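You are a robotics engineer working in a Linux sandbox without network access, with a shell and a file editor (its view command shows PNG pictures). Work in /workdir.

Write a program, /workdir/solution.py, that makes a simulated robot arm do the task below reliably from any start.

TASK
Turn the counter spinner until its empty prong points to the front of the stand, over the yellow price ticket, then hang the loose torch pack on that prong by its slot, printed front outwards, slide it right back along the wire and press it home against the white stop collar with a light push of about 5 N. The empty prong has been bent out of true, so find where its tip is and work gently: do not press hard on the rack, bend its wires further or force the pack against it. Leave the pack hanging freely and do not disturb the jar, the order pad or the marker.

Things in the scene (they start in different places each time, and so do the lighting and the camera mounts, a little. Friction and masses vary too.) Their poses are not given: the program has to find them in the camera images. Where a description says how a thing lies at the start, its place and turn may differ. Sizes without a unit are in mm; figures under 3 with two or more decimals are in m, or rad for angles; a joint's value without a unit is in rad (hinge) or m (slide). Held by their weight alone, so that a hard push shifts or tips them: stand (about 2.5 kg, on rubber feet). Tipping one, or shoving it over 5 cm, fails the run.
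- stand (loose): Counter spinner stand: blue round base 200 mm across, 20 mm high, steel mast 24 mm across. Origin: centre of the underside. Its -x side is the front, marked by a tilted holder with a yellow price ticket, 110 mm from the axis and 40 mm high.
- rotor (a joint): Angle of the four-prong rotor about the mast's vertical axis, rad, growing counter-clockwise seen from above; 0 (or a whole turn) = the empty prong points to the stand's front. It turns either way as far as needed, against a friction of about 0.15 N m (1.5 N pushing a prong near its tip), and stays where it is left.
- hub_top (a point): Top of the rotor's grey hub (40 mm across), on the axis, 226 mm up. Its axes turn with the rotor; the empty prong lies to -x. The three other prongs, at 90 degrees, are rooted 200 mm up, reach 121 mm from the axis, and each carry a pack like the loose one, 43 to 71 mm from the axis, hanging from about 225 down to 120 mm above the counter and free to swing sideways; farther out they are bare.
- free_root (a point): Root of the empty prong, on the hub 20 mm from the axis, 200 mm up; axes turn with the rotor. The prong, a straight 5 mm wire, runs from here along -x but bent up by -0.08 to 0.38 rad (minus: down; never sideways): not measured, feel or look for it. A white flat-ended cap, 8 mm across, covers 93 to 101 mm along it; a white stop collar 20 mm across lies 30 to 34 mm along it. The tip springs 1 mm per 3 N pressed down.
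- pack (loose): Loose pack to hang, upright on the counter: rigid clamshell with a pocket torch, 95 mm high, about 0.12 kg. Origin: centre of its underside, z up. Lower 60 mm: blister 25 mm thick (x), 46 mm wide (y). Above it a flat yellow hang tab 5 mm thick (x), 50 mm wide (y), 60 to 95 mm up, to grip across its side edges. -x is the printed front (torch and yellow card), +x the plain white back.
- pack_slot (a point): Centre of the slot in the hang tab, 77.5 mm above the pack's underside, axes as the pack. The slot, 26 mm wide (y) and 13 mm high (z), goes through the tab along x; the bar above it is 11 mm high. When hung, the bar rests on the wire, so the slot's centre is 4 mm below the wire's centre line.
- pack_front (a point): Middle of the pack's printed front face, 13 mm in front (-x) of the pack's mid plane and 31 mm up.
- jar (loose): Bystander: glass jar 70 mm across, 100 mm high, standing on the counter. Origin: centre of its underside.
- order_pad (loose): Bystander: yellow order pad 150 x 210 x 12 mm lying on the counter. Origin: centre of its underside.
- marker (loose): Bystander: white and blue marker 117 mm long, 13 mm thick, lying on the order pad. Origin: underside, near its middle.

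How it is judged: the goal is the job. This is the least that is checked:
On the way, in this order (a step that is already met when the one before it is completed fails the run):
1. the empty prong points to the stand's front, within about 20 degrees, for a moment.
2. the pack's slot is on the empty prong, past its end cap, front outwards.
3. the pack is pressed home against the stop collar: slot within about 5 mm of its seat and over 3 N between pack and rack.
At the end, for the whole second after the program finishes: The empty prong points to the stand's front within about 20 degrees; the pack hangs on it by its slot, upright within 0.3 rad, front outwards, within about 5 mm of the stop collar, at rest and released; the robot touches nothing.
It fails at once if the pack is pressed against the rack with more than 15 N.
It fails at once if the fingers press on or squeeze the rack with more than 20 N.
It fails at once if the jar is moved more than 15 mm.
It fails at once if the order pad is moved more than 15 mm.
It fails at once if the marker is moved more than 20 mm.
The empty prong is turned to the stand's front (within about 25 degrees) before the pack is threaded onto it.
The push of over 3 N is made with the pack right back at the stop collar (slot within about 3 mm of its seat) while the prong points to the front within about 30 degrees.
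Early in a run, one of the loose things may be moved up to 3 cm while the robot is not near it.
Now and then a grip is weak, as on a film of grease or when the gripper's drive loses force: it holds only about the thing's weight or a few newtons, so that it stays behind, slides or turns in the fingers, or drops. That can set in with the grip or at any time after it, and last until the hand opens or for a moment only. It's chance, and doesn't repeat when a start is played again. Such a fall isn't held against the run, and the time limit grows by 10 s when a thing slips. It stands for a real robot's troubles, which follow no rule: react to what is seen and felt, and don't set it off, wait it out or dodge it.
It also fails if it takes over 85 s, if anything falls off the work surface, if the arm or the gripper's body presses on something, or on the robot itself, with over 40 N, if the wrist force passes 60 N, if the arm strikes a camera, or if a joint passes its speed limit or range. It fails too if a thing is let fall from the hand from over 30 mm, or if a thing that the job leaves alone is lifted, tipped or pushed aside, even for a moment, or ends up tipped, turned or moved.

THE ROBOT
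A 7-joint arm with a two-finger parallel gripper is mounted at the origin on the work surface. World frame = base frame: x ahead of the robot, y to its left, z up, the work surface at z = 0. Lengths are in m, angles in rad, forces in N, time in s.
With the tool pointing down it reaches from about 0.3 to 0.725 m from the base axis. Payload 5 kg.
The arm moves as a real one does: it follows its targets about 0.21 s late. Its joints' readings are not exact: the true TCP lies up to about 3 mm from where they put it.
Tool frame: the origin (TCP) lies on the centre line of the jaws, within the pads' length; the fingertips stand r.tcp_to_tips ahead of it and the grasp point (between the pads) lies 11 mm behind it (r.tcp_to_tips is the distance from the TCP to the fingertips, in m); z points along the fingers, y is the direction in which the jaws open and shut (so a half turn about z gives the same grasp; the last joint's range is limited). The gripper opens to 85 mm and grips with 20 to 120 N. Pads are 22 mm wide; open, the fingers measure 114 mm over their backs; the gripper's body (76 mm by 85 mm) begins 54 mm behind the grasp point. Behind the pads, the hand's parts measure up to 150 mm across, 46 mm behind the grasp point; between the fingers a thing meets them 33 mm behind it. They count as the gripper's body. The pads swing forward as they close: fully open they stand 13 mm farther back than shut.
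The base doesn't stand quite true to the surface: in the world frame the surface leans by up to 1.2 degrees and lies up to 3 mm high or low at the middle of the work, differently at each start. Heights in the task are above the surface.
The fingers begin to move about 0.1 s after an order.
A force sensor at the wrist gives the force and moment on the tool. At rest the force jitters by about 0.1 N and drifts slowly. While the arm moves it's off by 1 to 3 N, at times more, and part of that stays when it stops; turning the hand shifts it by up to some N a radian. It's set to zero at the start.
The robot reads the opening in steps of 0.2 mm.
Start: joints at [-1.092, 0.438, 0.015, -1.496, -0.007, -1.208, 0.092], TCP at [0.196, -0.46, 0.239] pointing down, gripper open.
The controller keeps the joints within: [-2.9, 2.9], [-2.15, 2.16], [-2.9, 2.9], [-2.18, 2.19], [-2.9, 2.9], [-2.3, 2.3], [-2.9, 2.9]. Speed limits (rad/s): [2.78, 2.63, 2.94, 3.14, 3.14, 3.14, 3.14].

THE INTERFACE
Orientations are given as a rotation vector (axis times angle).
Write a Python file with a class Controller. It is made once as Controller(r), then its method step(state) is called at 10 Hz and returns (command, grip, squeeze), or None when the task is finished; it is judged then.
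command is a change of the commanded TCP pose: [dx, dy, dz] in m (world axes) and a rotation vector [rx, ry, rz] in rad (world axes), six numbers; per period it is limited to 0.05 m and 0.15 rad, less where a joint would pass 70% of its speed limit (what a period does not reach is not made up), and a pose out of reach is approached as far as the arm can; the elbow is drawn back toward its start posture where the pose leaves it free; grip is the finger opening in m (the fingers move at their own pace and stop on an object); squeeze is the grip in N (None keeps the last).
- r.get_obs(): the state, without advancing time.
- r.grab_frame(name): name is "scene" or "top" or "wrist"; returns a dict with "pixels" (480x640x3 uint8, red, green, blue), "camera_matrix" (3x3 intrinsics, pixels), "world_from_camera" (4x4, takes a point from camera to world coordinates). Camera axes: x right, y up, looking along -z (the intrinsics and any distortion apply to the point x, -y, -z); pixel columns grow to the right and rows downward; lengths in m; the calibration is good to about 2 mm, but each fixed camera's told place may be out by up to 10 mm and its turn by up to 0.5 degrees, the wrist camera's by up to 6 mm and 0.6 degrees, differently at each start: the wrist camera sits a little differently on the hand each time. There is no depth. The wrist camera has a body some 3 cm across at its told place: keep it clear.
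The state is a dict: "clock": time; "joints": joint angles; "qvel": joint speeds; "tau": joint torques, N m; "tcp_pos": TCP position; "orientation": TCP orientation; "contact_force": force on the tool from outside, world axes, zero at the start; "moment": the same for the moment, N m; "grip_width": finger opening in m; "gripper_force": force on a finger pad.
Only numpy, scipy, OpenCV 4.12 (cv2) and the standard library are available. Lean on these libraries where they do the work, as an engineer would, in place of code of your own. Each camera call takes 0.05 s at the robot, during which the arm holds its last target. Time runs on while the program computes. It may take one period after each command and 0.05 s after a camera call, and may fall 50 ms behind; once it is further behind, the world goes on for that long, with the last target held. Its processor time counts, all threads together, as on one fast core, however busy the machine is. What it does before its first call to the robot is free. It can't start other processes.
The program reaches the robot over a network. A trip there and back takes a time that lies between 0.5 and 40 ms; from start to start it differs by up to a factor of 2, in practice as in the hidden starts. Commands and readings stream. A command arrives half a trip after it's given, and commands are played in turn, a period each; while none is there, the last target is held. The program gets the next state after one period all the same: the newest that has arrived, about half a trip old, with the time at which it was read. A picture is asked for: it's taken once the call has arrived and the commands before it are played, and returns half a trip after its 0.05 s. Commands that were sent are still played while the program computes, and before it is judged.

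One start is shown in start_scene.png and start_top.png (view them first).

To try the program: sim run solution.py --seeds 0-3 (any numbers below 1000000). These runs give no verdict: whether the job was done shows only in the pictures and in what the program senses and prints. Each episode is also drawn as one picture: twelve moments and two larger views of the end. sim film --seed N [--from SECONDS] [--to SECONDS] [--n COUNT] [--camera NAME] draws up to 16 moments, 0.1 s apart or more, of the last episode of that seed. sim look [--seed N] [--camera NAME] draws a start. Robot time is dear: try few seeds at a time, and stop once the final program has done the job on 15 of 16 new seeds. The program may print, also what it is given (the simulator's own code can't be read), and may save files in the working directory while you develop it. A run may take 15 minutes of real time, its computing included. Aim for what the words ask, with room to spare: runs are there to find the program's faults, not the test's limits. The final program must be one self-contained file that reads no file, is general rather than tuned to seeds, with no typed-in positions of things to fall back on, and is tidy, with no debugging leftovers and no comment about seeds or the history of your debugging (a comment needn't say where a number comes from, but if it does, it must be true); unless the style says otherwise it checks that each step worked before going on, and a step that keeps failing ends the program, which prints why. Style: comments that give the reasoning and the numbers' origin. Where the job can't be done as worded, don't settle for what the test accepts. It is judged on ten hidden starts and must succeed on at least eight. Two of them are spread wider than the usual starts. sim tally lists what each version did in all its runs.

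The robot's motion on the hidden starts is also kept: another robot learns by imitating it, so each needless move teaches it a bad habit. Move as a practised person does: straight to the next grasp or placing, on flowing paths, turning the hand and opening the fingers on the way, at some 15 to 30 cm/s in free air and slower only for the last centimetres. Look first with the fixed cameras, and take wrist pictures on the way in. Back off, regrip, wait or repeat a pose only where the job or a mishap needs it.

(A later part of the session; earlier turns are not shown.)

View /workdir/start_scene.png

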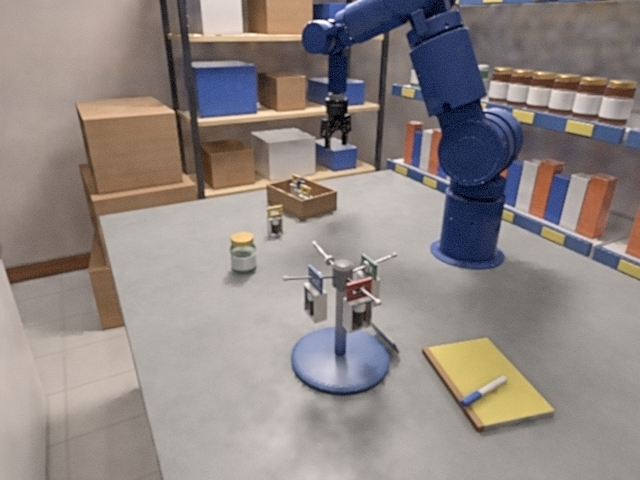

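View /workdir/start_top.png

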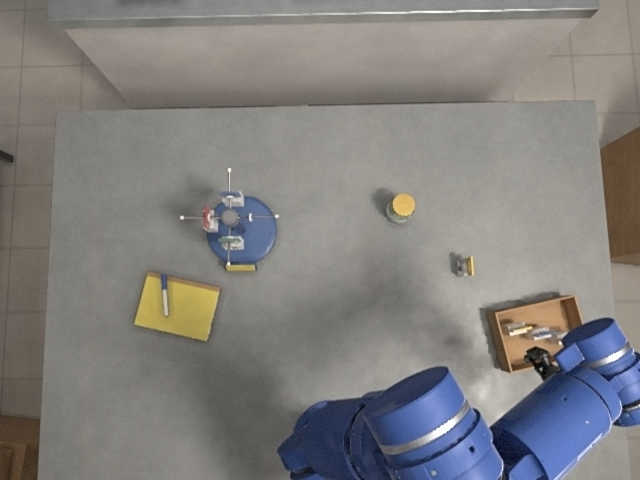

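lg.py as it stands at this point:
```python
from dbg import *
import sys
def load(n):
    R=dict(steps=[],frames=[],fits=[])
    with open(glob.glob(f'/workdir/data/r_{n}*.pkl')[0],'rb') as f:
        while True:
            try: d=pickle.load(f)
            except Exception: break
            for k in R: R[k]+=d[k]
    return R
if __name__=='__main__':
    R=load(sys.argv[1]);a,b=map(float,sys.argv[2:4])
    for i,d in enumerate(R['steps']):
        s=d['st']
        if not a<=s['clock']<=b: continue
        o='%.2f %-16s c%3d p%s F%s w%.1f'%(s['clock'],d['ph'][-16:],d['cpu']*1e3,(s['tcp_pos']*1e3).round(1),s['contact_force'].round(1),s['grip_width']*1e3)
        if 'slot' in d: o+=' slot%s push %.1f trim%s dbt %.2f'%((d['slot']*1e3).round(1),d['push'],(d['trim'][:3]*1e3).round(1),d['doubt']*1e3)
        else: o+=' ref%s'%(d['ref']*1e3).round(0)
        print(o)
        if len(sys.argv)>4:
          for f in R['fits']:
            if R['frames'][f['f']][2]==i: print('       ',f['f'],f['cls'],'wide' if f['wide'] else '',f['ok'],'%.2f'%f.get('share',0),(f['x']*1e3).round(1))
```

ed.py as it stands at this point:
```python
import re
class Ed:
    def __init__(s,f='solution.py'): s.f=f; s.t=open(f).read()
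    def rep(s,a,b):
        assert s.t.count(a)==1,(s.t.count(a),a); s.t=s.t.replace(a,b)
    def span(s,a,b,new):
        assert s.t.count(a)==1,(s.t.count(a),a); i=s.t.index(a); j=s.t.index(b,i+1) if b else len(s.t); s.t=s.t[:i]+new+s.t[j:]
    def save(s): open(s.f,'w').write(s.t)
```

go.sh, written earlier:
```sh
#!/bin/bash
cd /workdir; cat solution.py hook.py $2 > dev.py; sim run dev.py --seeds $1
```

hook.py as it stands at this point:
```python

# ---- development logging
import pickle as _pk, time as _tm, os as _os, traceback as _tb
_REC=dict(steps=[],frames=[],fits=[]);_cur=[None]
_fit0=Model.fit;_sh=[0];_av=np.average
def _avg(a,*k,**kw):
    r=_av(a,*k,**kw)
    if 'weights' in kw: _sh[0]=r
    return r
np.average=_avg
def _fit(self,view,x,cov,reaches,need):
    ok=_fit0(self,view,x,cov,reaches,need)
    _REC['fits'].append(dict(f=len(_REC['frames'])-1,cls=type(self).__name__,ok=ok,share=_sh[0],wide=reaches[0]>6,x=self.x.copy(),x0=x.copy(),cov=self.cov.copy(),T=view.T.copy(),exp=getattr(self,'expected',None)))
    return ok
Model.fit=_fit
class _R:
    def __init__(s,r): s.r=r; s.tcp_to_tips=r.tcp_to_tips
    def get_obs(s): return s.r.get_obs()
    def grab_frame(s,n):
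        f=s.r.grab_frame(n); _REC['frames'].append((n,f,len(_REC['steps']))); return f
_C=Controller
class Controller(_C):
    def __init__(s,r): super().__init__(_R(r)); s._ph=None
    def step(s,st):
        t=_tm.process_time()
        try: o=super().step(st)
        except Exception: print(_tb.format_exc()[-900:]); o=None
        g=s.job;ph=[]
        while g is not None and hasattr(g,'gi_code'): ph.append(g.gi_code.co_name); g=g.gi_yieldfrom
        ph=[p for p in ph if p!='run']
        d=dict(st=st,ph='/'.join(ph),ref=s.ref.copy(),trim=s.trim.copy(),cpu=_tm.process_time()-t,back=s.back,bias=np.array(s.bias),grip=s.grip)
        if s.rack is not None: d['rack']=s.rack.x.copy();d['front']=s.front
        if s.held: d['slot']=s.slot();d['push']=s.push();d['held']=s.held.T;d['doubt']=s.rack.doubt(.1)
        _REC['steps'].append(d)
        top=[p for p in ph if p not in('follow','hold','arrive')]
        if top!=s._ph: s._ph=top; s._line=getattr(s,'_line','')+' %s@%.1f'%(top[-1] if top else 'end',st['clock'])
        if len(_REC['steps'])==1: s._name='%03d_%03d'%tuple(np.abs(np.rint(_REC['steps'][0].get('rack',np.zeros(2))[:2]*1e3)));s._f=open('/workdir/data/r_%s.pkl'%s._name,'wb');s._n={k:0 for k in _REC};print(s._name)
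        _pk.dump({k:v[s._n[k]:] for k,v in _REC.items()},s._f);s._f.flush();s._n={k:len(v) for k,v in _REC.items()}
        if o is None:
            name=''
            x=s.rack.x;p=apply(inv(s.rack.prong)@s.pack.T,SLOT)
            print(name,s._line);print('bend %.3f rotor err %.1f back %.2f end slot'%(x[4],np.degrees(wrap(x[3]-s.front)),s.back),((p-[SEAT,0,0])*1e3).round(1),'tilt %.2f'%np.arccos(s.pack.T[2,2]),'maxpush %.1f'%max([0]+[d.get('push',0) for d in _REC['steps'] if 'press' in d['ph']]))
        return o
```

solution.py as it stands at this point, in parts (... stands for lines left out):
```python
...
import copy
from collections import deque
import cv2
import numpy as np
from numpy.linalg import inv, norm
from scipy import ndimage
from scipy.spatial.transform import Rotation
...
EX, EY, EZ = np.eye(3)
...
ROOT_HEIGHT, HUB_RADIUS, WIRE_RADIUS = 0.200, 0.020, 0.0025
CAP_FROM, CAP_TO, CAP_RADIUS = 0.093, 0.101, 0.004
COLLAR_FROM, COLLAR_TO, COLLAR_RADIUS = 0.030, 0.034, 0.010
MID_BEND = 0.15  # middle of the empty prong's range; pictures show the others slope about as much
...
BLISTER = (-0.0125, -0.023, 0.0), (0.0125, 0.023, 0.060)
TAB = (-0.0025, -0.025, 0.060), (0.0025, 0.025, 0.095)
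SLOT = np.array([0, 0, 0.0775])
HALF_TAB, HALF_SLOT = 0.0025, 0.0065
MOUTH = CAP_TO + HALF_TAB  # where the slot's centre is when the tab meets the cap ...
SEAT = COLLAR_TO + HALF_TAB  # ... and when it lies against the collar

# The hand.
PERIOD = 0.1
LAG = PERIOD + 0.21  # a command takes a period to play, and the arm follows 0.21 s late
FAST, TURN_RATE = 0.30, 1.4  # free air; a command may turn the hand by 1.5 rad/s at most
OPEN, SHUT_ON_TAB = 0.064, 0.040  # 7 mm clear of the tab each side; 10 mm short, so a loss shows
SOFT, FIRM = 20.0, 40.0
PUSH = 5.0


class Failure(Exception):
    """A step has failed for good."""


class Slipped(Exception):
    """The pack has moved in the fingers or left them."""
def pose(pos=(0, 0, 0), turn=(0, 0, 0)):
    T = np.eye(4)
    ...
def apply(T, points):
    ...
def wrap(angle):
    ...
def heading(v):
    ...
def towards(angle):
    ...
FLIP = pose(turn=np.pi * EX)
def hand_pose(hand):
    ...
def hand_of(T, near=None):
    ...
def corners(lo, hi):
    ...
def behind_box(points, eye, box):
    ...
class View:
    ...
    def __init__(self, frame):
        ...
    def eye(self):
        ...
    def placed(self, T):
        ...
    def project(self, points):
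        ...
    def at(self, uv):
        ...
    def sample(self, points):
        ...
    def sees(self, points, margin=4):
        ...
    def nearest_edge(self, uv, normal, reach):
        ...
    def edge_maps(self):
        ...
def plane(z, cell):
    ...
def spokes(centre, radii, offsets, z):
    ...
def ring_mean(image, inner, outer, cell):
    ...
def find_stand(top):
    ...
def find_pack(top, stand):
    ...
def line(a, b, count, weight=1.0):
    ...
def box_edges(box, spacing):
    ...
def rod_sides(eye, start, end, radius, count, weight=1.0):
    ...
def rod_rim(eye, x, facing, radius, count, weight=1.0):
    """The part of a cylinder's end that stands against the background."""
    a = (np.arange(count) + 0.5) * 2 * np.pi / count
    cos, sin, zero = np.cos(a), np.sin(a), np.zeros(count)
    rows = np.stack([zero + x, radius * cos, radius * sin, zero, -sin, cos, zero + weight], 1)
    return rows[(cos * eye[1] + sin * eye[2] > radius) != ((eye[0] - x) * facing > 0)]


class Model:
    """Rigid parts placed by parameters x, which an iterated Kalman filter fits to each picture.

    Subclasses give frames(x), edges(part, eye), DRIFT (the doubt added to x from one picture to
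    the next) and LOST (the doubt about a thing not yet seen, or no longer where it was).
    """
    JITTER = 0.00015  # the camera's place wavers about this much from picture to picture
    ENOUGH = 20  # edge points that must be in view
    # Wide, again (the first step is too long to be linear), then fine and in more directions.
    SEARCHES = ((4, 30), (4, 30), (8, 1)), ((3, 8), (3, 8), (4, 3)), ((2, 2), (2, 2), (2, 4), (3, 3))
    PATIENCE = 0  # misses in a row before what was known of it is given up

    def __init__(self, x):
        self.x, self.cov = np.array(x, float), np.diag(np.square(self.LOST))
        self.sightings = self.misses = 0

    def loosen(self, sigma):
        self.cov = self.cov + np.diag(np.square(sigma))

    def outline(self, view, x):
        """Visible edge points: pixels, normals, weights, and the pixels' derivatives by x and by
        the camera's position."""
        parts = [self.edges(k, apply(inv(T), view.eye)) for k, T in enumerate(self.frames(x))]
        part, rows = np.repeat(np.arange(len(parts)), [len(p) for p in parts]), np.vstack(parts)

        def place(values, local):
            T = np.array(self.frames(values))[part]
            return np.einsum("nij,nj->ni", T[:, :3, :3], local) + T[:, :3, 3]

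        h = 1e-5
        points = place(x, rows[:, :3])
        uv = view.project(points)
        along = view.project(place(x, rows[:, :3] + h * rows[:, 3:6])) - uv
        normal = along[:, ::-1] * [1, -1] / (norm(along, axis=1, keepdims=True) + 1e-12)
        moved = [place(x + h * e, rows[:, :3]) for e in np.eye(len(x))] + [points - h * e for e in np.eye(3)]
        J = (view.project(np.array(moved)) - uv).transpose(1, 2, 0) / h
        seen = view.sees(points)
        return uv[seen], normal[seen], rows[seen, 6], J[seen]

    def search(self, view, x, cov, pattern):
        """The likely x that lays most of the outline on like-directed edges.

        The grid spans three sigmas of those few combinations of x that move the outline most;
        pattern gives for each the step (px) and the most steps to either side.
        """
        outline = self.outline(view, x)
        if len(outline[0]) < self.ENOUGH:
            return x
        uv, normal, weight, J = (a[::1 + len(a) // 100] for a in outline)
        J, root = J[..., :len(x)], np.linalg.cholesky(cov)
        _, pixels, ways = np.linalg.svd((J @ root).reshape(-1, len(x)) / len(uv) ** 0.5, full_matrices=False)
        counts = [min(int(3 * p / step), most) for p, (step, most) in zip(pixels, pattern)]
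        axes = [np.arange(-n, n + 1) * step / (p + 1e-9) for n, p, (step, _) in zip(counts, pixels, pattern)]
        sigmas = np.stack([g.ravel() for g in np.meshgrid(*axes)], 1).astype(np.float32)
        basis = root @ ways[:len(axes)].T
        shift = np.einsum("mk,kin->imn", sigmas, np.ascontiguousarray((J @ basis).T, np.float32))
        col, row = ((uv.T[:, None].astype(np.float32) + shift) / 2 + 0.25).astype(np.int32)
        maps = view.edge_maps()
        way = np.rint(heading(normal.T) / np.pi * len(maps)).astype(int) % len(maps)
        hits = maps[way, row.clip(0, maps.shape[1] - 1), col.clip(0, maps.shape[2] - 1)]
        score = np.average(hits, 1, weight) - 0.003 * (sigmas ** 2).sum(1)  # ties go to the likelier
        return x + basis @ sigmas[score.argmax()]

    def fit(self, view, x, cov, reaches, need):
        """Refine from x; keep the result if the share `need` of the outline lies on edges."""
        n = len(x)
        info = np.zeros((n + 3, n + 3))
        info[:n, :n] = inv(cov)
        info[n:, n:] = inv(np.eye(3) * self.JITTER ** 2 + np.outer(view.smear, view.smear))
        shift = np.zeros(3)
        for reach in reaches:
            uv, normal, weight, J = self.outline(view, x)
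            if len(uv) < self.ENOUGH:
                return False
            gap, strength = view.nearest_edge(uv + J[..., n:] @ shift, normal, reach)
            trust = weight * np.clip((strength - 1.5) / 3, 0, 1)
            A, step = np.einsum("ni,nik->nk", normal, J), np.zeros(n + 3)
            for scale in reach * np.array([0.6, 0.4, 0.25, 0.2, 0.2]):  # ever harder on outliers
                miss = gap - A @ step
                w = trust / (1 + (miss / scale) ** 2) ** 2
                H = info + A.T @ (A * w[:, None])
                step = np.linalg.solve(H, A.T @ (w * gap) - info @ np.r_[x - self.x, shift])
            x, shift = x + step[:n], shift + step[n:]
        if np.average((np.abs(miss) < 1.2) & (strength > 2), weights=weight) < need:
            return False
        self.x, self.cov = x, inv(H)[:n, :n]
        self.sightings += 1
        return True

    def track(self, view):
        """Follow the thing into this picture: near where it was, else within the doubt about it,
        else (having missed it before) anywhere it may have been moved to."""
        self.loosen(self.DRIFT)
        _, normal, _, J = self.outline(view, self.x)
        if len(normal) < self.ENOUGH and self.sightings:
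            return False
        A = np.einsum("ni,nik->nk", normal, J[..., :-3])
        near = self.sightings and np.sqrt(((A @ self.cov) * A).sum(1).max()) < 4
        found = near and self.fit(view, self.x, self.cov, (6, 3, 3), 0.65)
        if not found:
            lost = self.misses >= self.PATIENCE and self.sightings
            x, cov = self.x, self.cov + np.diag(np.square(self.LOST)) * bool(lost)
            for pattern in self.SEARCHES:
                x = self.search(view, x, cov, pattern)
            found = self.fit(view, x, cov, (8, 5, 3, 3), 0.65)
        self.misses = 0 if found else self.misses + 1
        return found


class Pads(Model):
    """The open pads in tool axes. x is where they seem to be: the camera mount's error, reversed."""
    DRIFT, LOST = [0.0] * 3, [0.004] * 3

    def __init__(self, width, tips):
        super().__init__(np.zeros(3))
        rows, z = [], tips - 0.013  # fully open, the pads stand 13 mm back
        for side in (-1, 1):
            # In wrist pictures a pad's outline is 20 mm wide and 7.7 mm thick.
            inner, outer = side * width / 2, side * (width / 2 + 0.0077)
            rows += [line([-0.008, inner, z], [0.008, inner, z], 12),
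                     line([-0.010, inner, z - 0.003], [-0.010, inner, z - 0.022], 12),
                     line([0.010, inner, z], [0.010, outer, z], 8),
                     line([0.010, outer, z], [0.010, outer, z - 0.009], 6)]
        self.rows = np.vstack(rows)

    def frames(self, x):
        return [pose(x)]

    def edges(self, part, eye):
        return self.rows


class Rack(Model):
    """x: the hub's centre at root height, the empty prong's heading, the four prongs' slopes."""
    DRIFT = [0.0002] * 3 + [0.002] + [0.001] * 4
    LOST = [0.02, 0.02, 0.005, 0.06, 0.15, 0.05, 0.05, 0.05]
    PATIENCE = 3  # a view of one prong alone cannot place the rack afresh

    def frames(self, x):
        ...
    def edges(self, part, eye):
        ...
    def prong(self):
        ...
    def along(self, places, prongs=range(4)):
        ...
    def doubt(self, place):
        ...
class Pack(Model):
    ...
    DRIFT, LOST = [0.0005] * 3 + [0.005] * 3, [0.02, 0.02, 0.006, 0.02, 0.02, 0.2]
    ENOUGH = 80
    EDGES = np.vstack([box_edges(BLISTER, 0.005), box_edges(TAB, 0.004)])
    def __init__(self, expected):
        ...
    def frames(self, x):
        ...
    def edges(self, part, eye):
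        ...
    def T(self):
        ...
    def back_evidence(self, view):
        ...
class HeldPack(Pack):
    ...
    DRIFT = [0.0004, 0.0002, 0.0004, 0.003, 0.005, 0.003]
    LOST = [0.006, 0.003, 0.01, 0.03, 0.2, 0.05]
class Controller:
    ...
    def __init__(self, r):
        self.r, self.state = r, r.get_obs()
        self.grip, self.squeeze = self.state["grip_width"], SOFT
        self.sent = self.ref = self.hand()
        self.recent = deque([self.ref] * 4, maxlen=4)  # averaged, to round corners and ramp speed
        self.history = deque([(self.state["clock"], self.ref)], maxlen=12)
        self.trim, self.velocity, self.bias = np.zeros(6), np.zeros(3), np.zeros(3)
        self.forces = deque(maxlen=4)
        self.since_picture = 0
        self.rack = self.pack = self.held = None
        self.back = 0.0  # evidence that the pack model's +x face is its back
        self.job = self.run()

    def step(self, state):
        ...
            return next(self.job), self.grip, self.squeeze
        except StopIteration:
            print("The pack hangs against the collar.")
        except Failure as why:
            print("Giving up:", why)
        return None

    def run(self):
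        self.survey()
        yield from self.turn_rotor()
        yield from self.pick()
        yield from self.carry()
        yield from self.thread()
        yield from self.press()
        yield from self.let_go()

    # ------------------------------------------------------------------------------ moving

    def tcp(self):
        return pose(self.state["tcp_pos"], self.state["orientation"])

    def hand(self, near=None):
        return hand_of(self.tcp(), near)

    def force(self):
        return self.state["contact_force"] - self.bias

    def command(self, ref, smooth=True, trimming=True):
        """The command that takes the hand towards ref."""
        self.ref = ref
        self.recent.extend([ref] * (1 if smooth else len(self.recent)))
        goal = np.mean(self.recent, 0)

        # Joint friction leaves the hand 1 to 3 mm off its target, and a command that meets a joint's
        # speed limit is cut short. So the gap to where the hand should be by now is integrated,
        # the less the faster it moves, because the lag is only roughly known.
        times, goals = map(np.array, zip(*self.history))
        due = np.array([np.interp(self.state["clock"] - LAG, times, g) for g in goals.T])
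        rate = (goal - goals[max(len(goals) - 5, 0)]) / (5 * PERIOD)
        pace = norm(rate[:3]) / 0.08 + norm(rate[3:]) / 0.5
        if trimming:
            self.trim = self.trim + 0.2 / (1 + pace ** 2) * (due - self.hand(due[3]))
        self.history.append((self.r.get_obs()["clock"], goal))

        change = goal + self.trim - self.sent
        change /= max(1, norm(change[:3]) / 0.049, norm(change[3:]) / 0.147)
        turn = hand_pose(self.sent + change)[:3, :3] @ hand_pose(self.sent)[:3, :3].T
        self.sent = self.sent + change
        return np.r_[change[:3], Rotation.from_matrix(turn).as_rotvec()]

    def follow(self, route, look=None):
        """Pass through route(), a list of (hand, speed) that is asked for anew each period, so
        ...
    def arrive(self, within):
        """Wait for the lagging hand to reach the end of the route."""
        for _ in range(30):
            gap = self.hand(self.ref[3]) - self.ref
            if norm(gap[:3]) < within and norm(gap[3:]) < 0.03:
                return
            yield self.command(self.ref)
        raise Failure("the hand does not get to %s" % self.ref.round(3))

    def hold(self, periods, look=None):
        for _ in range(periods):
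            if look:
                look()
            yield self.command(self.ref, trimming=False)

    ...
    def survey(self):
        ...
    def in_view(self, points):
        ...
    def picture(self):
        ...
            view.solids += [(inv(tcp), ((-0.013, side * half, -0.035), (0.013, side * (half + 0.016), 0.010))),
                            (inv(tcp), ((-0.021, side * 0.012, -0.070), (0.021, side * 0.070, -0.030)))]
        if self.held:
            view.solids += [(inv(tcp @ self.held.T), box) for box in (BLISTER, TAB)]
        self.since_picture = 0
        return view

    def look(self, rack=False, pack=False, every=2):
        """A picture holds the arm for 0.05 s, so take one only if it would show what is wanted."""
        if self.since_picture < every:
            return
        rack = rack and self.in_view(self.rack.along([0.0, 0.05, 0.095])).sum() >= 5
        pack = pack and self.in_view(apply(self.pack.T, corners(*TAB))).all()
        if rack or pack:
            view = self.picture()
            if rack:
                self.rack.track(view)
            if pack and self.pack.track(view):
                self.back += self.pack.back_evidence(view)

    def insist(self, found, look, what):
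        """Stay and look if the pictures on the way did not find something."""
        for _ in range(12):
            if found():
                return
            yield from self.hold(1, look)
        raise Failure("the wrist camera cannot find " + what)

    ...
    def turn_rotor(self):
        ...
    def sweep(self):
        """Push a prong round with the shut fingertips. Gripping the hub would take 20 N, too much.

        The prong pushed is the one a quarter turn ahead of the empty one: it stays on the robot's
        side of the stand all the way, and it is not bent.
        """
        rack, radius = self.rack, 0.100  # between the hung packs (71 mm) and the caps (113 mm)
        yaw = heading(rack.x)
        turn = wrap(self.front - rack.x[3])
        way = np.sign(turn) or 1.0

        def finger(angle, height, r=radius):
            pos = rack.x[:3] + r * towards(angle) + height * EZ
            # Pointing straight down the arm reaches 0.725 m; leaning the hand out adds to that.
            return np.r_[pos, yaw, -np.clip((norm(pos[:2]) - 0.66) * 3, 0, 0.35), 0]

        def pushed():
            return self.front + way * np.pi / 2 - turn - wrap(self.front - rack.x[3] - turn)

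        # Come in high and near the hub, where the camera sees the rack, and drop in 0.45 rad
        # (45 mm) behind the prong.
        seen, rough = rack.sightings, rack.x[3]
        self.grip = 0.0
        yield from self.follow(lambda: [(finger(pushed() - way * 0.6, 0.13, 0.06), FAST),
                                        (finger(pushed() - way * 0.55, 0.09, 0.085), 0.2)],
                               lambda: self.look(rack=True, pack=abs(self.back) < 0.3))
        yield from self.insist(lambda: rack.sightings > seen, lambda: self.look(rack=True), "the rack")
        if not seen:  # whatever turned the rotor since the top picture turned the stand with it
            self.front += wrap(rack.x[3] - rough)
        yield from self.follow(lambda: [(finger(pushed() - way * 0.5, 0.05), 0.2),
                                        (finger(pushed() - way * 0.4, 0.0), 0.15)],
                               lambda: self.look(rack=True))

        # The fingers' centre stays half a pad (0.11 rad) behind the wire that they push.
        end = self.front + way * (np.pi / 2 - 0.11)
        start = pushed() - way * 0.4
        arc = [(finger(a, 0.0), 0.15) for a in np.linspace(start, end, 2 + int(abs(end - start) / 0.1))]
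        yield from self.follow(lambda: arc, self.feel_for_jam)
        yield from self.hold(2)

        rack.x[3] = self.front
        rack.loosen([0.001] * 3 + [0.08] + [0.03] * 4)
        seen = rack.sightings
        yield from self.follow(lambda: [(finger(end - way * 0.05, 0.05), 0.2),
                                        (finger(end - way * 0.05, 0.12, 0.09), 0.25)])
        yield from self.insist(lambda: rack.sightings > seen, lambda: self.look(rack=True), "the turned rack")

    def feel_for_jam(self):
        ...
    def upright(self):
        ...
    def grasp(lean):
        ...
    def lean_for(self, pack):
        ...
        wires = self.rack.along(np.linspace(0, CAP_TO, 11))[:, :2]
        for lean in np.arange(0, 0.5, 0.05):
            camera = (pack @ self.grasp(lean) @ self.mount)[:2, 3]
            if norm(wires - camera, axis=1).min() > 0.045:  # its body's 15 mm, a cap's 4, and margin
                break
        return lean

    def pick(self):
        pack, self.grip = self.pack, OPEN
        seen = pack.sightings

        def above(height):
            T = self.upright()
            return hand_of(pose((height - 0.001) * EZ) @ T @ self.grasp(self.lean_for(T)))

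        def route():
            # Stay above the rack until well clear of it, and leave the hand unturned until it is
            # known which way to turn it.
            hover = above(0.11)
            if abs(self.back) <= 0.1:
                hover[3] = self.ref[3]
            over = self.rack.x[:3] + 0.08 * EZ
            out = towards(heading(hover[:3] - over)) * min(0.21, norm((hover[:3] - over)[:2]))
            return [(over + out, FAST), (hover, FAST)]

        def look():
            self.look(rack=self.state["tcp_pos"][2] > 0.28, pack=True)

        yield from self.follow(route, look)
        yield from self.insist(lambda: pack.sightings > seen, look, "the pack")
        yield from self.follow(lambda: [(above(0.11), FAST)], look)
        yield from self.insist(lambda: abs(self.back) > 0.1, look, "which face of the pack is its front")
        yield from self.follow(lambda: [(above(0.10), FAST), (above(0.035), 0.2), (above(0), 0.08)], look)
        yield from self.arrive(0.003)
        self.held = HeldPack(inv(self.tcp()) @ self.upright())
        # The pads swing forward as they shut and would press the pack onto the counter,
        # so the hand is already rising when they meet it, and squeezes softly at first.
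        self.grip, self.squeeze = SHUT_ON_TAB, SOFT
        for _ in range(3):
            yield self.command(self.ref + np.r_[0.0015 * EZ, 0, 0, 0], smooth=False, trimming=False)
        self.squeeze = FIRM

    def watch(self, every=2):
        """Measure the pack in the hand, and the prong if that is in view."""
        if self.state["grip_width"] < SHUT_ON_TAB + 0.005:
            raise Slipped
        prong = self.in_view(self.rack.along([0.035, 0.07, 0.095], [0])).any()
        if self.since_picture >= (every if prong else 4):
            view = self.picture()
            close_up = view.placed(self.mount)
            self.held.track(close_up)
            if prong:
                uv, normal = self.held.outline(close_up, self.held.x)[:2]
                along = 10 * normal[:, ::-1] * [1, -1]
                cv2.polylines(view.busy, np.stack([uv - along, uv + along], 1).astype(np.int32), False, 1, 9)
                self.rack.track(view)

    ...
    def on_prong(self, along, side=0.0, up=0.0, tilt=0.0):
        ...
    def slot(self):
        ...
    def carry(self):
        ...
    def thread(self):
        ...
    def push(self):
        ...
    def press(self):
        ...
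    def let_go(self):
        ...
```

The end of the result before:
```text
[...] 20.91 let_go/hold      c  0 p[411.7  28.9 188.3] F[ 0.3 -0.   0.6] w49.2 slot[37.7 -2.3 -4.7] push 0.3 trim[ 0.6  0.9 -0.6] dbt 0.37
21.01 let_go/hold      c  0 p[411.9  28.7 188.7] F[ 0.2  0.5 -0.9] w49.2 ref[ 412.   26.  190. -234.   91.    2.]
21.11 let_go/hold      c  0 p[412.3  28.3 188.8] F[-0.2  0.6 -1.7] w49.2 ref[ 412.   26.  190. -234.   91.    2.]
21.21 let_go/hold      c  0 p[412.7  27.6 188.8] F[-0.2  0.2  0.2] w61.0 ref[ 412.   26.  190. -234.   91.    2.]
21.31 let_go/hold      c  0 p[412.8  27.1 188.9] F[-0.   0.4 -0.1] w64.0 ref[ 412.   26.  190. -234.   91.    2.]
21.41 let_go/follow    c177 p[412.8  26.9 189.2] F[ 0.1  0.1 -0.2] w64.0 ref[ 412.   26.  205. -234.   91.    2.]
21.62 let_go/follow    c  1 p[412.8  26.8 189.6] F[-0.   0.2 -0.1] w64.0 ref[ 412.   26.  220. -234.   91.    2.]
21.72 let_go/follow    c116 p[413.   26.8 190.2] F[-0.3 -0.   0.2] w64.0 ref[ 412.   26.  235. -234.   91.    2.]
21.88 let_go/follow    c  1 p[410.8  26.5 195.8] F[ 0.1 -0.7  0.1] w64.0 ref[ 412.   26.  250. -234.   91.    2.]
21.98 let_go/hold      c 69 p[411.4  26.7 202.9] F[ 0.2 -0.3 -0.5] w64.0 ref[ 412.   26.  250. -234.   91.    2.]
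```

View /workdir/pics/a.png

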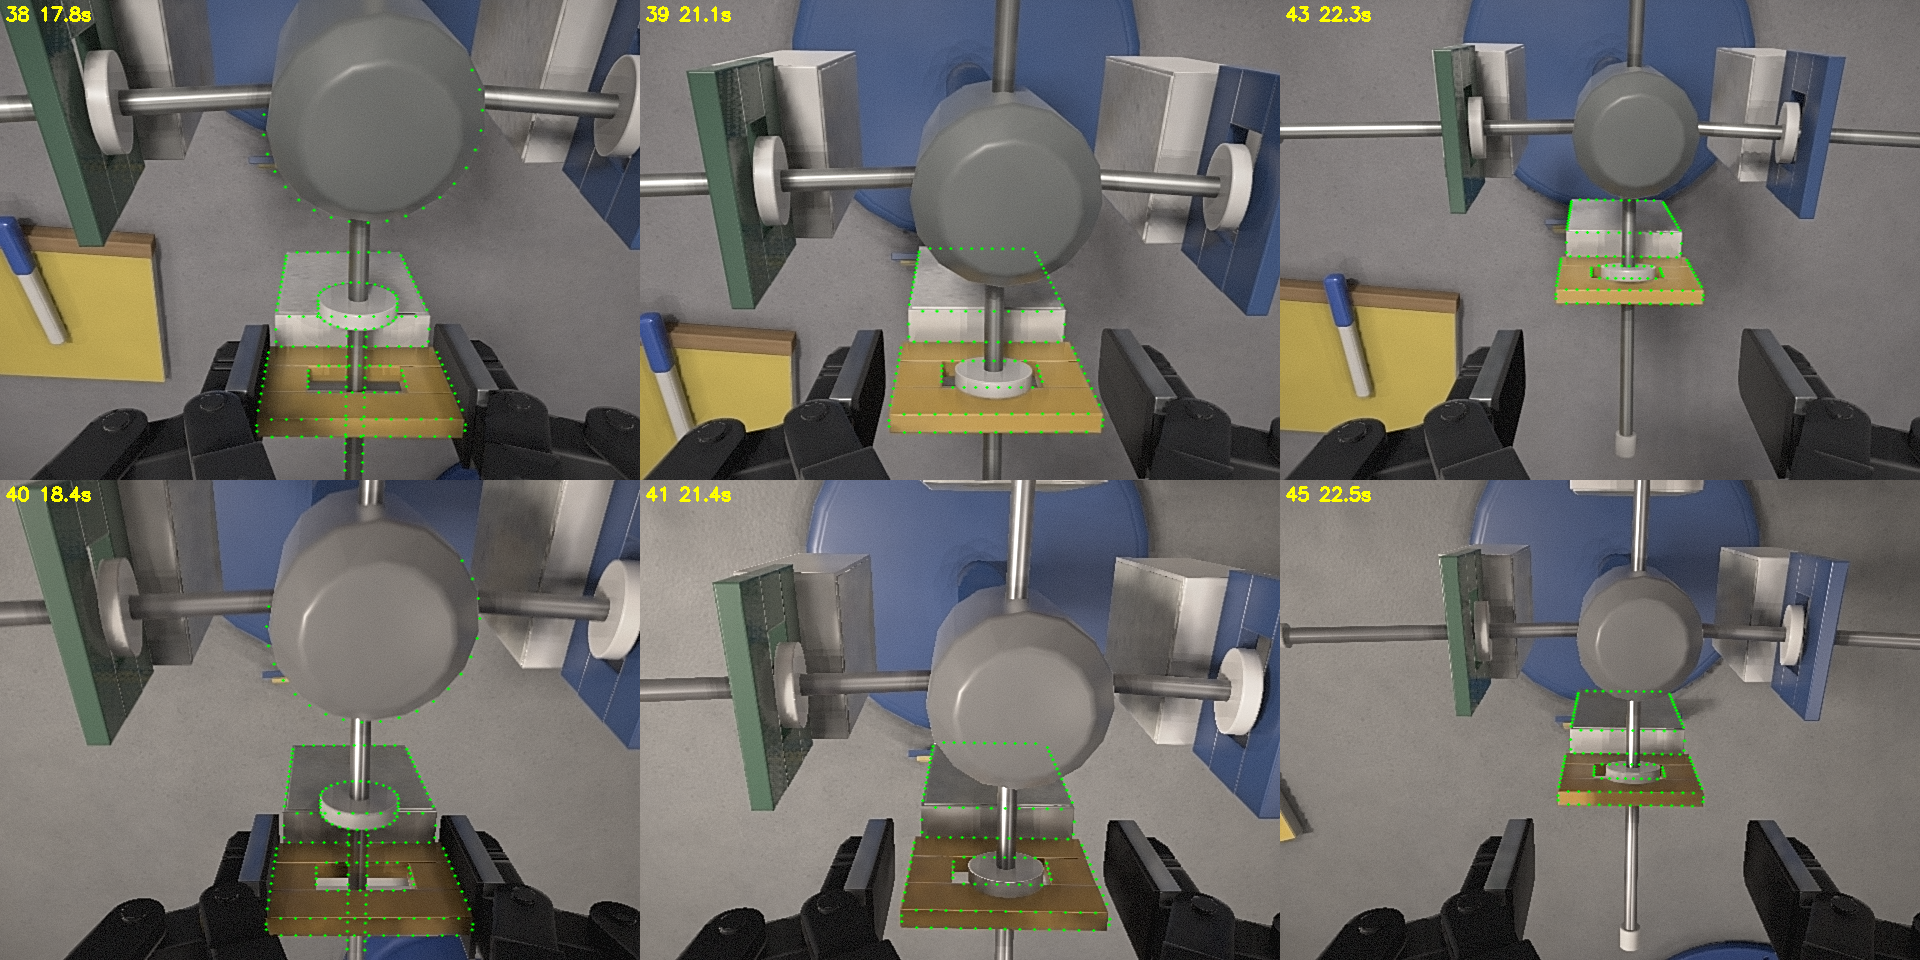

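```bash
cd /workdir; export OPENBLAS_NUM_THREADS=1; cat > lagfit.py <<'E'
from lg import *
for n in('580','475'):
    R=load(n);S=[d for d in R['steps'] if d['st']['clock']<15];t=np.array([d['st']['clock'] for d in S]);P=np.array([d['st']['tcp_pos'] for d in S])
    ref=np.array([d['ref'][:3] for d in S]);tr=np.array([d['trim'][:3] for d in S]);g=np.array([ref[max(i-3,0):i+1].mean(0) for i in range(len(S))])+tr
    # command i is played in the period that ends at the next state
    te=t[1:];G=g[:-1];tt=np.c_[te-.1,te].ravel();GG=np.stack([np.r_[G[:1],G[:-1]],G],1).reshape(-1,3)
    for lag in(.15,.18,.2,.22,.24,.26,.3):
        e=np.array([np.interp(t-lag,tt,x) for x in GG.T]).T-P
        e2=np.array([np.interp(t-lag-.1,te-.1,x) for x in G.T]).T-P
        print(n,lag,(e[10:].std(0)*1e3).round(2),(e2[10:].std(0)*1e3).round(2))
E
python3 lagfit.py
```

```text
580 0.15 [6.92 8.46 7.5 ] [7.34 9.53 8.32]
580 0.18 [4.66 5.16 5.42] [5.12 6.03 6.17]
580 0.2 [3.21 3.07 3.86] [3.77 3.69 4.7 ]
580 0.22 [2.32 1.92 2.81] [2.83 2.05 3.47]
580 0.24 [2.5  3.11 2.38] [2.72 2.87 2.68]
580 0.26 [3.58 5.24 2.86] [3.51 5.06 2.72]
580 0.3 [ 6.51 10.58  5.32] [6.19 9.88 4.66]
475 0.15 [4.93 7.5  5.99] [5.6  8.74 6.75]
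475 0.18 [3.17 4.83 4.04] [3.88 6.16 4.72]
475 0.2 [2.29 3.31 2.83] [2.94 4.58 3.42]
475 0.22 [2.   2.48 2.2 ] [2.4  3.43 2.52]
475 0.24 [2.45 2.78 2.44] [2.5  3.11 2.39]
475 0.26 [3.36 4.   3.37] [3.2  3.87 3.12]
475 0.3 [5.86 7.67 6.23] [5.46 7.03 5.59]
```

```bash
cd /workdir; export OPENBLAS_NUM_THREADS=1; cat > p3.py <<'E'
from ed import *
e=Ed()
e.rep("LAG = PERIOD + 0.21  # a command takes a period to play, and the arm follows 0.21 s late","LAG = PERIOD + 0.23  # a command takes a period to play; the readings follow 0.23 s later (measured)")
e.rep("PUSH = 5.0\n","PUSH = 5.0\nSTIFFNESS = 8000.0  # N per m commanded, pushing the pack on the collar (measured)\n")
e.rep('''    PATIENCE = 0  # misses in a row before what was known of it is given up\n''','')
e.rep("    PATIENCE = 3  # a view of one prong alone cannot place the rack afresh\n","")
e.span('    def track(self','class Pads','''    def track(self, view, anywhere=False):
        """Follow the thing into this picture: look where it was, then as far around as the doubt
        about it goes, or, if `anywhere`, as far as it may have been moved."""
        self.loosen(self.DRIFT)
        _, normal, _, J = self.outline(view, self.x)
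        A = np.einsum("ni,nik->nk", normal, J[..., :-3])
        sure = len(A) and ((A @ self.cov) * A).sum(1).max() < 4 ** 2  # to 4 px
        found = sure and self.fit(view, self.x, self.cov, (6, 3, 3))
        if not found:
            x, cov = self.x, self.cov + np.diag(np.square(self.LOST)) * (anywhere and self.sightings > 0)
            for pattern in self.SEARCHES:
                x = self.search(view, x, cov, pattern)
            found = self.fit(view, x, cov, (8, 5, 3, 3))
        self.misses = 0 if found else self.misses + 1
        return found


''')
e.rep('''reaches, need):
        """Refine from x; keep the result if the share `need` of the outline lies on edges."""''','''reaches):
        """Refine from x; keep the result if about two thirds of the outline lie on edges."""''')
e.rep("< need:","< 0.65:")
e.span("    def run(self):","    # ------","""    def run(self):
        self.survey()
        yield from self.turn_rotor()
        for _ in range(4):
            try:
                if self.threaded:
                    yield from self.regrip()
                else:
                    yield from self.pick()
                    yield from self.thread()
                yield from self.press()
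                if (yield from self.let_go()):
                    return
            except Slipped:
                print("The pack has slipped in the fingers.")
                yield from self.recover()
        raise Failure("the pack keeps slipping or does not stay at the collar")

""")
e.rep("self.rack = self.pack = self.held = None\n","self.rack = self.pack = self.held = self.home = None\n        self.threaded = False\n")
e.span("    def command(self","        self.ref = ref",'''    def command(self, ref, smooth=True, blocked=None):
        """The command that takes the hand towards ref; `blocked` is a direction of contact."""
''')
e.span("        # Joint friction leaves","        self.history.append",'''        # Joint friction leaves the hand 1 to 3 mm off its target, and a command that meets a joint's
        # speed limit is cut short. So the gap to where the hand should be by now is integrated:
        # less when moving fast, hardly along the motion (there it is mostly error in the lag),
        # and never against a contact, where it would wind up the force.
        times, goals = map(np.array, zip(*self.history))
        due = np.array([np.interp(self.state["clock"] - LAG, times, g) for g in goals.T])
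        gap, v = due - self.hand(due[3]), self.velocity
        gap[:3] -= v * (v @ gap[:3]) / (v @ v + 0.02 ** 2)
        if blocked is not None:
            gap[:3] -= blocked * (blocked @ gap[:3])
        rate = (goal - goals[max(len(goals) - 5, 0)]) / (5 * PERIOD)
        pace = norm(rate[:3]) / 0.06 + norm(rate[3:]) / 0.5
        self.trim = self.trim + 0.2 / (1 + pace ** 2) * gap
''')
e.rep("yield self.command(self.ref, trimming=False)","yield self.command(self.ref)")
e.rep("def look(self, rack=False, pack=False, every=2):","def look(self, rack=False, pack=False, anywhere=False):")
e.rep("        if self.since_picture < every:\n            return\n        rack","        if self.since_picture < 2:\n            return\n        rack")
e.rep("""            if rack:
                self.rack.track(view)
            if pack and self.pack.track(view):""","""            if rack:
                self.rack.track(view, anywhere)
            if pack and self.pack.track(view, True):""")
e.rep("lambda: self.look(rack=True, pack=abs(self.back) < 0.3))","lambda: self.look(rack=True, pack=abs(self.back) < 0.3, anywhere=True))")
e.rep('''lambda: self.look(rack=True), "the rack")''','''\n                               lambda: self.look(rack=True, anywhere=True), "the rack")''')
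e.rep("seen, \n","seen,\n")
e.span("    def pick(self):",None,'''    def round_rack(self, start, end):
        """Places on the way from start to end that keep the hand, 130 mm across, off the prongs."""
        way = np.linspace(start[:3], end[:3], 5)[1:-1]
        out = (way - self.rack.x[:3]) * [1, 1, 0]
        r = norm(out, axis=1, keepdims=True)
        return [(p, FAST) for p in way + out * np.maximum(0.19 / r - 1, 0)]

    def pick(self):
        pack, self.grip = self.pack, OPEN
        seen, lean = pack.sightings, 0.0

        def above(height):
            T = pose(height * EZ) @ self.upright() @ self.grasp(lean)
            # With the back facing the base both ways of turning are as long: keep to the one begun.
            out = heading(T[:3, 3])
            return hand_of(T, out + np.clip(self.ref[3] - out, -0.15, 0.15))

        def route():
            # Stay above the rack until well clear of it, and leave the hand unturned until it is
            # known which way to turn it.
            hover = above(0.11)
            if abs(self.back) <= 0.1:
                hover[3] = self.ref[3]
            over = self.rack.x[:3] + 0.08 * EZ
            out = towards(heading(hover[:3] - over)) * min(0.21, norm((hover[:3] - over)[:2]))
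            return [(over + out if high else self.ref[:3], FAST), (hover, FAST)]

        def look():
            self.look(rack=self.state["tcp_pos"][2] > 0.28, pack=True)

        if norm(self.ref[:2] - pack.T[:2, 3]) > 0.03 or self.ref[2] > 0.1:
            high = self.ref[2] > 0.28
            yield from self.follow(route, look)
            yield from self.insist(lambda: pack.sightings > seen and not pack.misses, look, "the pack")
            if abs(self.back) <= 0.1:
                yield from self.follow(lambda: [(above(0.11), FAST)], look)
                yield from self.insist(lambda: abs(self.back) > 0.1, look, "which face is the front")
            lean = self.lean_for(self.upright())
            yield from self.follow(lambda: [(above(0.105), FAST), (above(0.03), 0.2)], look)
        else:  # it has just been put down and stands between the open fingers
            yield from self.insist(lambda: pack.sightings > seen, look, "the pack")
            lean = self.lean_for(self.upright())
        yield from self.follow(lambda: [(above(-0.002), 0.1)], look)
        yield from self.arrive(0.008)
        self.home = self.upright()
        yield from self.shut(self.home)

    def shut(self, pack):
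        """The pads swing forward as they shut and would press the pack down on what it rests on.
        So the hand starts to rise first, timed to be moving when they meet it, and squeezes softly."""
        rise = 0.0003 if self.threaded else 0.0015
        for period in range(5):
            if period == 2:
                self.grip, self.squeeze = SHUT_ON_TAB, SOFT
            yield self.command(self.ref + np.r_[rise * EZ, 0, 0, 0], smooth=False, blocked=EZ)
        self.held = HeldPack(inv(self.tcp()) @ pack)
        self.taken = None

    def watch(self, every=2, allow=0.02):
        """Measure the pack in the hand, and the prong if that is in view. The route follows a pack
        that has shifted, until its slot or its foot has moved by more than `allow`."""
        if self.state["grip_width"] < SHUT_ON_TAB + 0.005:
            raise Slipped
        prong = self.in_view(self.rack.along([0.035, 0.07, 0.095], [0])).any()
        if self.since_picture < (min(every, 2) if prong and not self.threaded else every):
            return
        view = self.picture()
        close_up = view.placed(self.mount)
        if self.held.track(close_up, True):
            ends = apply(self.held.T, np.array([SLOT, 0 * SLOT]))
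            self.taken = ends if self.taken is None else self.taken
            self.squeeze = FIRM
            if norm(ends - self.taken, axis=1).max() > allow:
                raise Slipped
        elif self.held.misses > 2:
            raise Slipped
        if prong:
            uv, normal = self.held.outline(close_up, self.held.x)[:2]
            along = 10 * normal[:, ::-1] * [1, -1]
            cv2.polylines(view.busy, np.stack([uv - along, uv + along], 1).astype(np.int32), False, 1, 9)
            self.rack.track(view)

    def recover(self):
        """Get the pack to rest on something, let go of it and find it again."""
        self.ref = self.history[-1][1]
        if self.threaded:
            rest = self.tcp() @ self.held.T
        else:
            rest = self.home
            try:
                yield from self.put_down()
            except Slipped:
                pass
        self.grip, self.held = OPEN, None
        yield from self.hold(3)
        self.pack, self.back = Pack(rest), 1.0

    def put_down(self):
        start = self.ref

        def above(height):
            return hand_of(pose(height * EZ) @ self.home @ inv(self.held.T), self.yaw_at_home)

        def route():
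            far = norm(start[:2] - self.home[:2, 3]) > 0.03
            way = self.round_rack(start, above(0.13)) + [(above(0.13), FAST)] if far else []
            return way + [(above(0.012), 0.2), (above(0.002), 0.06)]

        yield from self.follow(route, lambda: self.watch(allow=np.inf))
        yield from self.arrive(0.003)

    # ------------------------------------------------------------------------------ hanging

    def on_prong(self, along, side=0.0, up=0.0):
        """The hand that puts the slot there in the prong's axes, the pack square to the wire (or
        the cap would lose up to half its clearance) and its front outwards."""
        slot = self.rack.prong @ pose([along, side, up], np.pi * EZ)
        return hand_of(slot @ pose(-SLOT) @ inv(self.held.T))

    def slot(self):
        """Where the slot is in the prong's axes."""
        return apply(inv(self.rack.prong) @ self.tcp() @ self.held.T, SLOT)

    def push(self):
        """The rack's force on the pack, outwards along the wire."""
        return self.force() @ self.rack.prong[:3, 0]

    def thread(self):
        rack, self.yaw_at_home = self.rack, self.ref[3]
        rack.loosen([0.002] * 3 + [0.02] + [0.02] * 4)  # the arm's own errors differ from pose to pose
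        # Straight up until the camera is above the rack, then until the pack is above the jar.
        # A pack that slips this early is best put down again at once.
        raised = self.ref + np.r_[0.06 * EZ, 0, 0, 0]
        yield from self.follow(lambda: [(raised, 0.2)], lambda: self.watch(allow=0.004))
        way = [(raised[:3] + 0.07 * EZ, FAST)]
        for up in (0, 0, 0.002, -0.002):  # if the cap keeps meeting the tab, feel higher and lower
            if (yield from self.approach(way)) and (yield from self.enter(up)):
                break
            print("The slot has not found the cap: looking again.")
            yield from self.step_back()
            way = []
        else:
            raise Failure("the slot does not go over the cap")
        self.threaded = True
        yield from self.slide(up)

    def approach(self, way):
        """Come in from the side, 55 mm out from the cap: there the camera sees the cap clear of
        the pack, and from angles different enough to fix its height."""
        rack, seen, side = self.rack, self.rack.sightings, np.sign(self.slot()[1])

        def route():
            beside = self.on_prong(MOUTH + 0.055, side * 0.10, 0.015)
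            return (way + (self.round_rack(way[0][0], beside) if way else [])
                    + [(beside, FAST), (self.on_prong(MOUTH + 0.052, side * 0.025, 0.003), 0.14),
                       (self.on_prong(MOUTH + 0.040), 0.08)])

        def watch():
            low = self.state["tcp_pos"][2] < 0.17
            self.watch(2, 0.004) if low else self.watch(4)

        yield from self.follow(route, watch)
        if not (yield from self.wait_for(lambda: rack.sightings > seen and not rack.misses, self.watch)):
            return False
        yield from self.follow(lambda: [(self.on_prong(MOUTH + 0.010), 0.06)], self.watch)
        return (yield from self.wait_for(lambda: rack.doubt(CAP_TO) < 0.0009 and not rack.misses, self.watch))

    def enter(self, up):
        """Feel the slot over the cap. The arm stops too late to rely on the force alone, so the
        target goes no more than 1.5 mm past the cap's face until the slot has followed it."""
        along, self.bias = MOUTH + 0.010, np.mean(self.forces, 0)
        for _ in range(40):
            slot = self.slot() - [MOUTH, 0, up]
            if slot[0] > 0.004:
                self.watch()
                self.bias = np.mean(self.forces, 0)
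            elif self.push() > 2.5:
                return False
            elif slot[0] < -0.0008:
                return True
            lined_up = abs(slot[1]) < 0.004 and abs(slot[2]) < 0.0012  # half the clearances
            if along > MOUTH + 0.003:
                along = max(along - 0.004, MOUTH + 0.003)
            elif lined_up:
                along = max(along - 0.0012, MOUTH - 0.0015)
            yield self.command(self.on_prong(along, up=up))
        return False

    def step_back(self):
        """Draw back, and if the prong is not where it was, look at the whole rack from above."""
        rack, back = self.rack, self.on_prong(MOUTH + 0.05)
        yield from self.follow(lambda: [(back, 0.1)])
        yield from self.hold(3, self.watch)
        if rack.misses:
            high = np.r_[back[:2], rack.x[2] + 0.15, back[3], 0, 0]
            over = np.r_[rack.x[:2] + 0.05 * towards(rack.x[3])[:2], high[2:]]
            seen = rack.sightings
            yield from self.follow(lambda: [(high, 0.2), (over, 0.2)])
            yield from self.arrive(0.02)
            yield from self.insist(lambda: rack.sightings > seen + 1,
                                   lambda: self.look(rack=True, anywhere=True), "the rack")
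            if abs(wrap(rack.x[3] - self.front)) > np.radians(18):
                raise Failure("the empty prong has been turned away from the front")
            yield from self.follow(lambda: [(np.r_[self.on_prong(MOUTH + 0.06)[:2], high[2:]], 0.2)])
        rack.loosen([0.002] * 3 + [0.01] + [0.02] * 4)

    def slide(self, up):
        """Along the wire without touching it, sinking until the bar is 1 mm above it."""
        def watch():
            nonlocal up
            self.watch(3)
            lift = self.force() @ self.rack.prong[:3, 2]
            up += np.sign(lift) * max(abs(lift) - 2, 0) * 0.0001  # give way to a rub of over 2 N

        yield from self.follow(lambda: [(self.on_prong(CAP_FROM - 0.005, up=up), 0.05),
                                        (self.on_prong(SEAT + 0.010, up=up - 0.002), 0.07),
                                        (self.on_prong(SEAT + 0.004, up=up - 0.0028), 0.035)], watch)
        yield from self.follow(lambda: [(self.on_prong(SEAT + 0.001, up=up - 0.003), 0.015)])

    def press(self):
        """Push on along the wire until the collar pushes back with 5 N.

        The force shows a command some four periods late, so each step is sized as though the
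        steps still under way were all squeezing already.
        """
        out = self.rack.prong[:3, 0]
        self.bias = np.mean(self.forces, 0)
        yield from self.arrive(0.003)
        under_way, felt = deque([0.0] * 3, maxlen=3), 0
        for _ in range(60):
            felt = felt + 1 if self.push() > PUSH - 0.7 else 0
            if felt == 3:
                return
            if self.slot()[0] < SEAT - 0.004:  # the hand has gone on without the pack
                raise Slipped
            advance = (PUSH - self.push()) / STIFFNESS - sum(under_way)
            under_way.append(np.clip(0.7 * advance, -0.0005, 0.0003))
            yield self.command(self.ref - np.r_[under_way[-1] * out, 0, 0, 0], smooth=False, blocked=out)
        raise Slipped

    def let_go(self):
        """Open, draw the hand out and see whether the pack hangs at the collar."""
        rack, out = self.rack, self.rack.prong[:3, 0]
        self.pack = pack = Pack(self.tcp() @ self.held.T)
        self.grip, self.held = OPEN, None
        for _ in range(2):
            yield self.command(self.ref, blocked=out)
        clear = self.ref + np.r_[0.06 * EZ, 0, 0, 0]
        yield from self.follow(lambda: [(clear, 0.15)])
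        yield from self.arrive(0.02)
        yield from self.insist(lambda: pack.sightings > 1, lambda: self.look(rack=True, pack=True), "the hung pack")
        return apply(inv(rack.prong) @ pack.T, SLOT)[0] < SEAT + 0.0035 and pack.T[2, 2] > np.cos(0.25)

    def regrip(self):
        """Take the pack again where it hangs and bring it to the collar. The hand keeps its angle:
        turning it makes it stray by millimetres, which on the stiff wire means tens of newtons."""
        pack, seen = self.pack, self.pack.sightings
        yield from self.insist(lambda: pack.sightings > seen + 1, lambda: self.look(pack=True), "the hung pack")
        reach = 0.011 * hand_pose(self.ref)[:3, 2]
        grasp = np.r_[apply(pack.T, SLOT) + reach, self.ref[3:]]
        yield from self.follow(lambda: [(grasp, 0.1)])
        yield from self.arrive(0.002)
        yield from self.shut(pack.T)
        yield from self.hold(2, self.watch)
        short = max(self.slot()[0] - SEAT - 0.002, 0)
        near = self.ref - np.r_[short * self.rack.prong[:3, 0], 0, 0, 0]
        yield from self.follow(lambda: [(near, 0.03)])
''')
e.span("    def insist(self","    # ------",'''    def wait_for(self, found, look):
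        """Stay and look if the pictures on the way have not yet shown something."""
        for _ in range(12):
            if found():
                break
            yield from self.hold(1, look)
        return found()

    def insist(self, found, look, what):
        if not (yield from self.wait_for(found, look)):
            raise Failure("the wrist camera cannot find " + what)

''')
e.save()
h=Ed('hook.py');h.rep("reaches,need):","reaches):");h.rep("reaches,need)\n","reaches)\n");h.rep("'arrive')]","'arrive','wait_for','insist','shut')]")
h.rep("'maxpush %.1f'%","'Fmax',{k:round(max([0]+[np.linalg.norm(d['st']['contact_force']) for d in _REC['steps'] if k in d['ph']]),1) for k in('sweep','thread/f','enter','slide','let_go')},'maxpush %.1f'%");h.save()
E
python3 p3.py
cat > linger.py <<'E'
_lg=Controller.let_go
def _let_go(self):
    ok=yield from _lg(self)
    o=[]
    for i in range(10):
        v=self.picture();self.pack.track(v,True);T=inv(self.rack.prong)@self.pack.T
        o.append('%.2f:%s%s'%(self.state['clock'],((apply(T,SLOT)-[SEAT,0,0])*1e3).round(1),(self.pack.T[:2,2]*1e3).round()))
        yield from self.hold(1)
    print(' '.join(o))
    return ok
Controller.let_go=_let_go
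E
./go.sh 2,7,11,1 linger.py
```

```text
seed 2: ran (25.35 s, 0.36 s of it while the program computed)
  peaks (forces smoothed over 0.04 s; joint_speed as a share of its limit): {'wrist_N': 6.61, 'joint_speed': 0.39}
  printed:
    475_016
    20.82:[ 2.3  2.7 -4.8][ 239. -115.] 20.98:[ 2.3  2.7 -4.8][ 239. -115.] 21.15:[ 2.3  2.7 -4.8][ 239. -115.] 21.31:[ 2.3  2.7 -4.8][ 239. -115.] 21.48:[ 2.3  2.7 -4.8][ 239. -115.] 21.64:[ 2.   2.5 -4.2][ 235. -120.] 21.80:[ 2.   2.5 -4.2][ 235. -120.] 21.97:[ 2.   2.5 -4.2][ 235. -120.] 22.13:[ 2.   2.5 -4.2][ 235. -120.] 22.29:[ 2.   2.5 -4.2][ 235. -120.]
    Giving up: the wrist camera cannot find the hung pack
      sweep@0.0 pick@6.7 thread@10.8 approach@11.2 enter@15.0 slide@16.2 press@17.9 let_go@18.6 _let_go@20.8 regrip@22.5 end@24.0
    bend 0.258 rotor err -0.3 back 1.95 end slot [ 2.   2.5 -4.2] tilt 0.27 Fmax {'sweep': np.float64(4.3), 'thread/f': np.float64(1.7), 'enter': np.float64(1.7), 'slide': np.float64(2.1), 'let_go': np.float64(6.3)} maxpush 7.0
seed 7: ran (25.91 s, 0.48 s of it while the program computed)
  peaks (forces smoothed over 0.04 s; joint_speed as a share of its limit): {'wrist_N': 5.03, 'joint_speed': 0.32}
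  printed:
    580_154
    The pack has slipped in the fingers.
    Giving up: the wrist camera cannot find the hung pack
      sweep@0.0 pick@6.6 thread@10.8 approach@11.2 enter@14.9 slide@16.0 press@17.6 recover@22.6 regrip@22.9 end@24.6
    bend 0.319 rotor err 1.7 back 1.00 end slot [-4.1 -0.3 -1.9] tilt 0.32 Fmax {'sweep': np.float64(4.0), 'thread/f': np.float64(1.9), 'enter': np.float64(1.2), 'slide': np.float64(1.4), 'let_go': 0} maxpush 2.2
seed 11: ran (26.47 s, 0.54 s of it while the program computed)
  peaks (forces smoothed over 0.04 s; joint_speed as a share of its limit): {'wrist_N': 10.2, 'joint_speed': 0.6}
  printed:
    457_100
    Giving up: the wrist camera cannot find the hung pack
      sweep@0.0 pick@6.0 thread@13.2 approach@13.6 enter@17.9 slide@19.8 press@21.6 let_go@22.4 end@25.2
    bend 0.341 rotor err -2.1 back 2.25 end slot [ 0.2 -0.2 -2.7] tilt 0.35 Fmax {'sweep': np.float64(3.4), 'thread/f': np.float64(1.9), 'enter': np.float64(1.7), 'slide': np.float64(1.6), 'let_go': np.float64(7.2)} maxpush 7.6
seed 1: ran (5.99 s, 0.19 s of it while the program computed)
  peaks (forces smoothed over 0.04 s; joint_speed as a share of its limit): {'wrist_N': 10.09, 'joint_speed': 0.31}
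  printed:
    670_181
    Giving up: the rotor does not turn freely
      sweep@0.0 end@4.7
    bend 0.104 rotor err 130.0 back 0.14 end slot [  87.  -488.3 -128.4] tilt 0.02 Fmax {'sweep': np.float64(2.3), 'thread/f': 0, 'enter': 0, 'slide': 0, 'let_go': 0} maxpush 0.0
seed 1 drawn, picture: /workdir/pics/film_23_1.png
seed 2 drawn, picture: /workdir/pics/film_23_2.png
seed 7 drawn, picture: /workdir/pics/film_23_7.png
seed 11 drawn, picture: /workdir/pics/film_23_11.png
4 run
```

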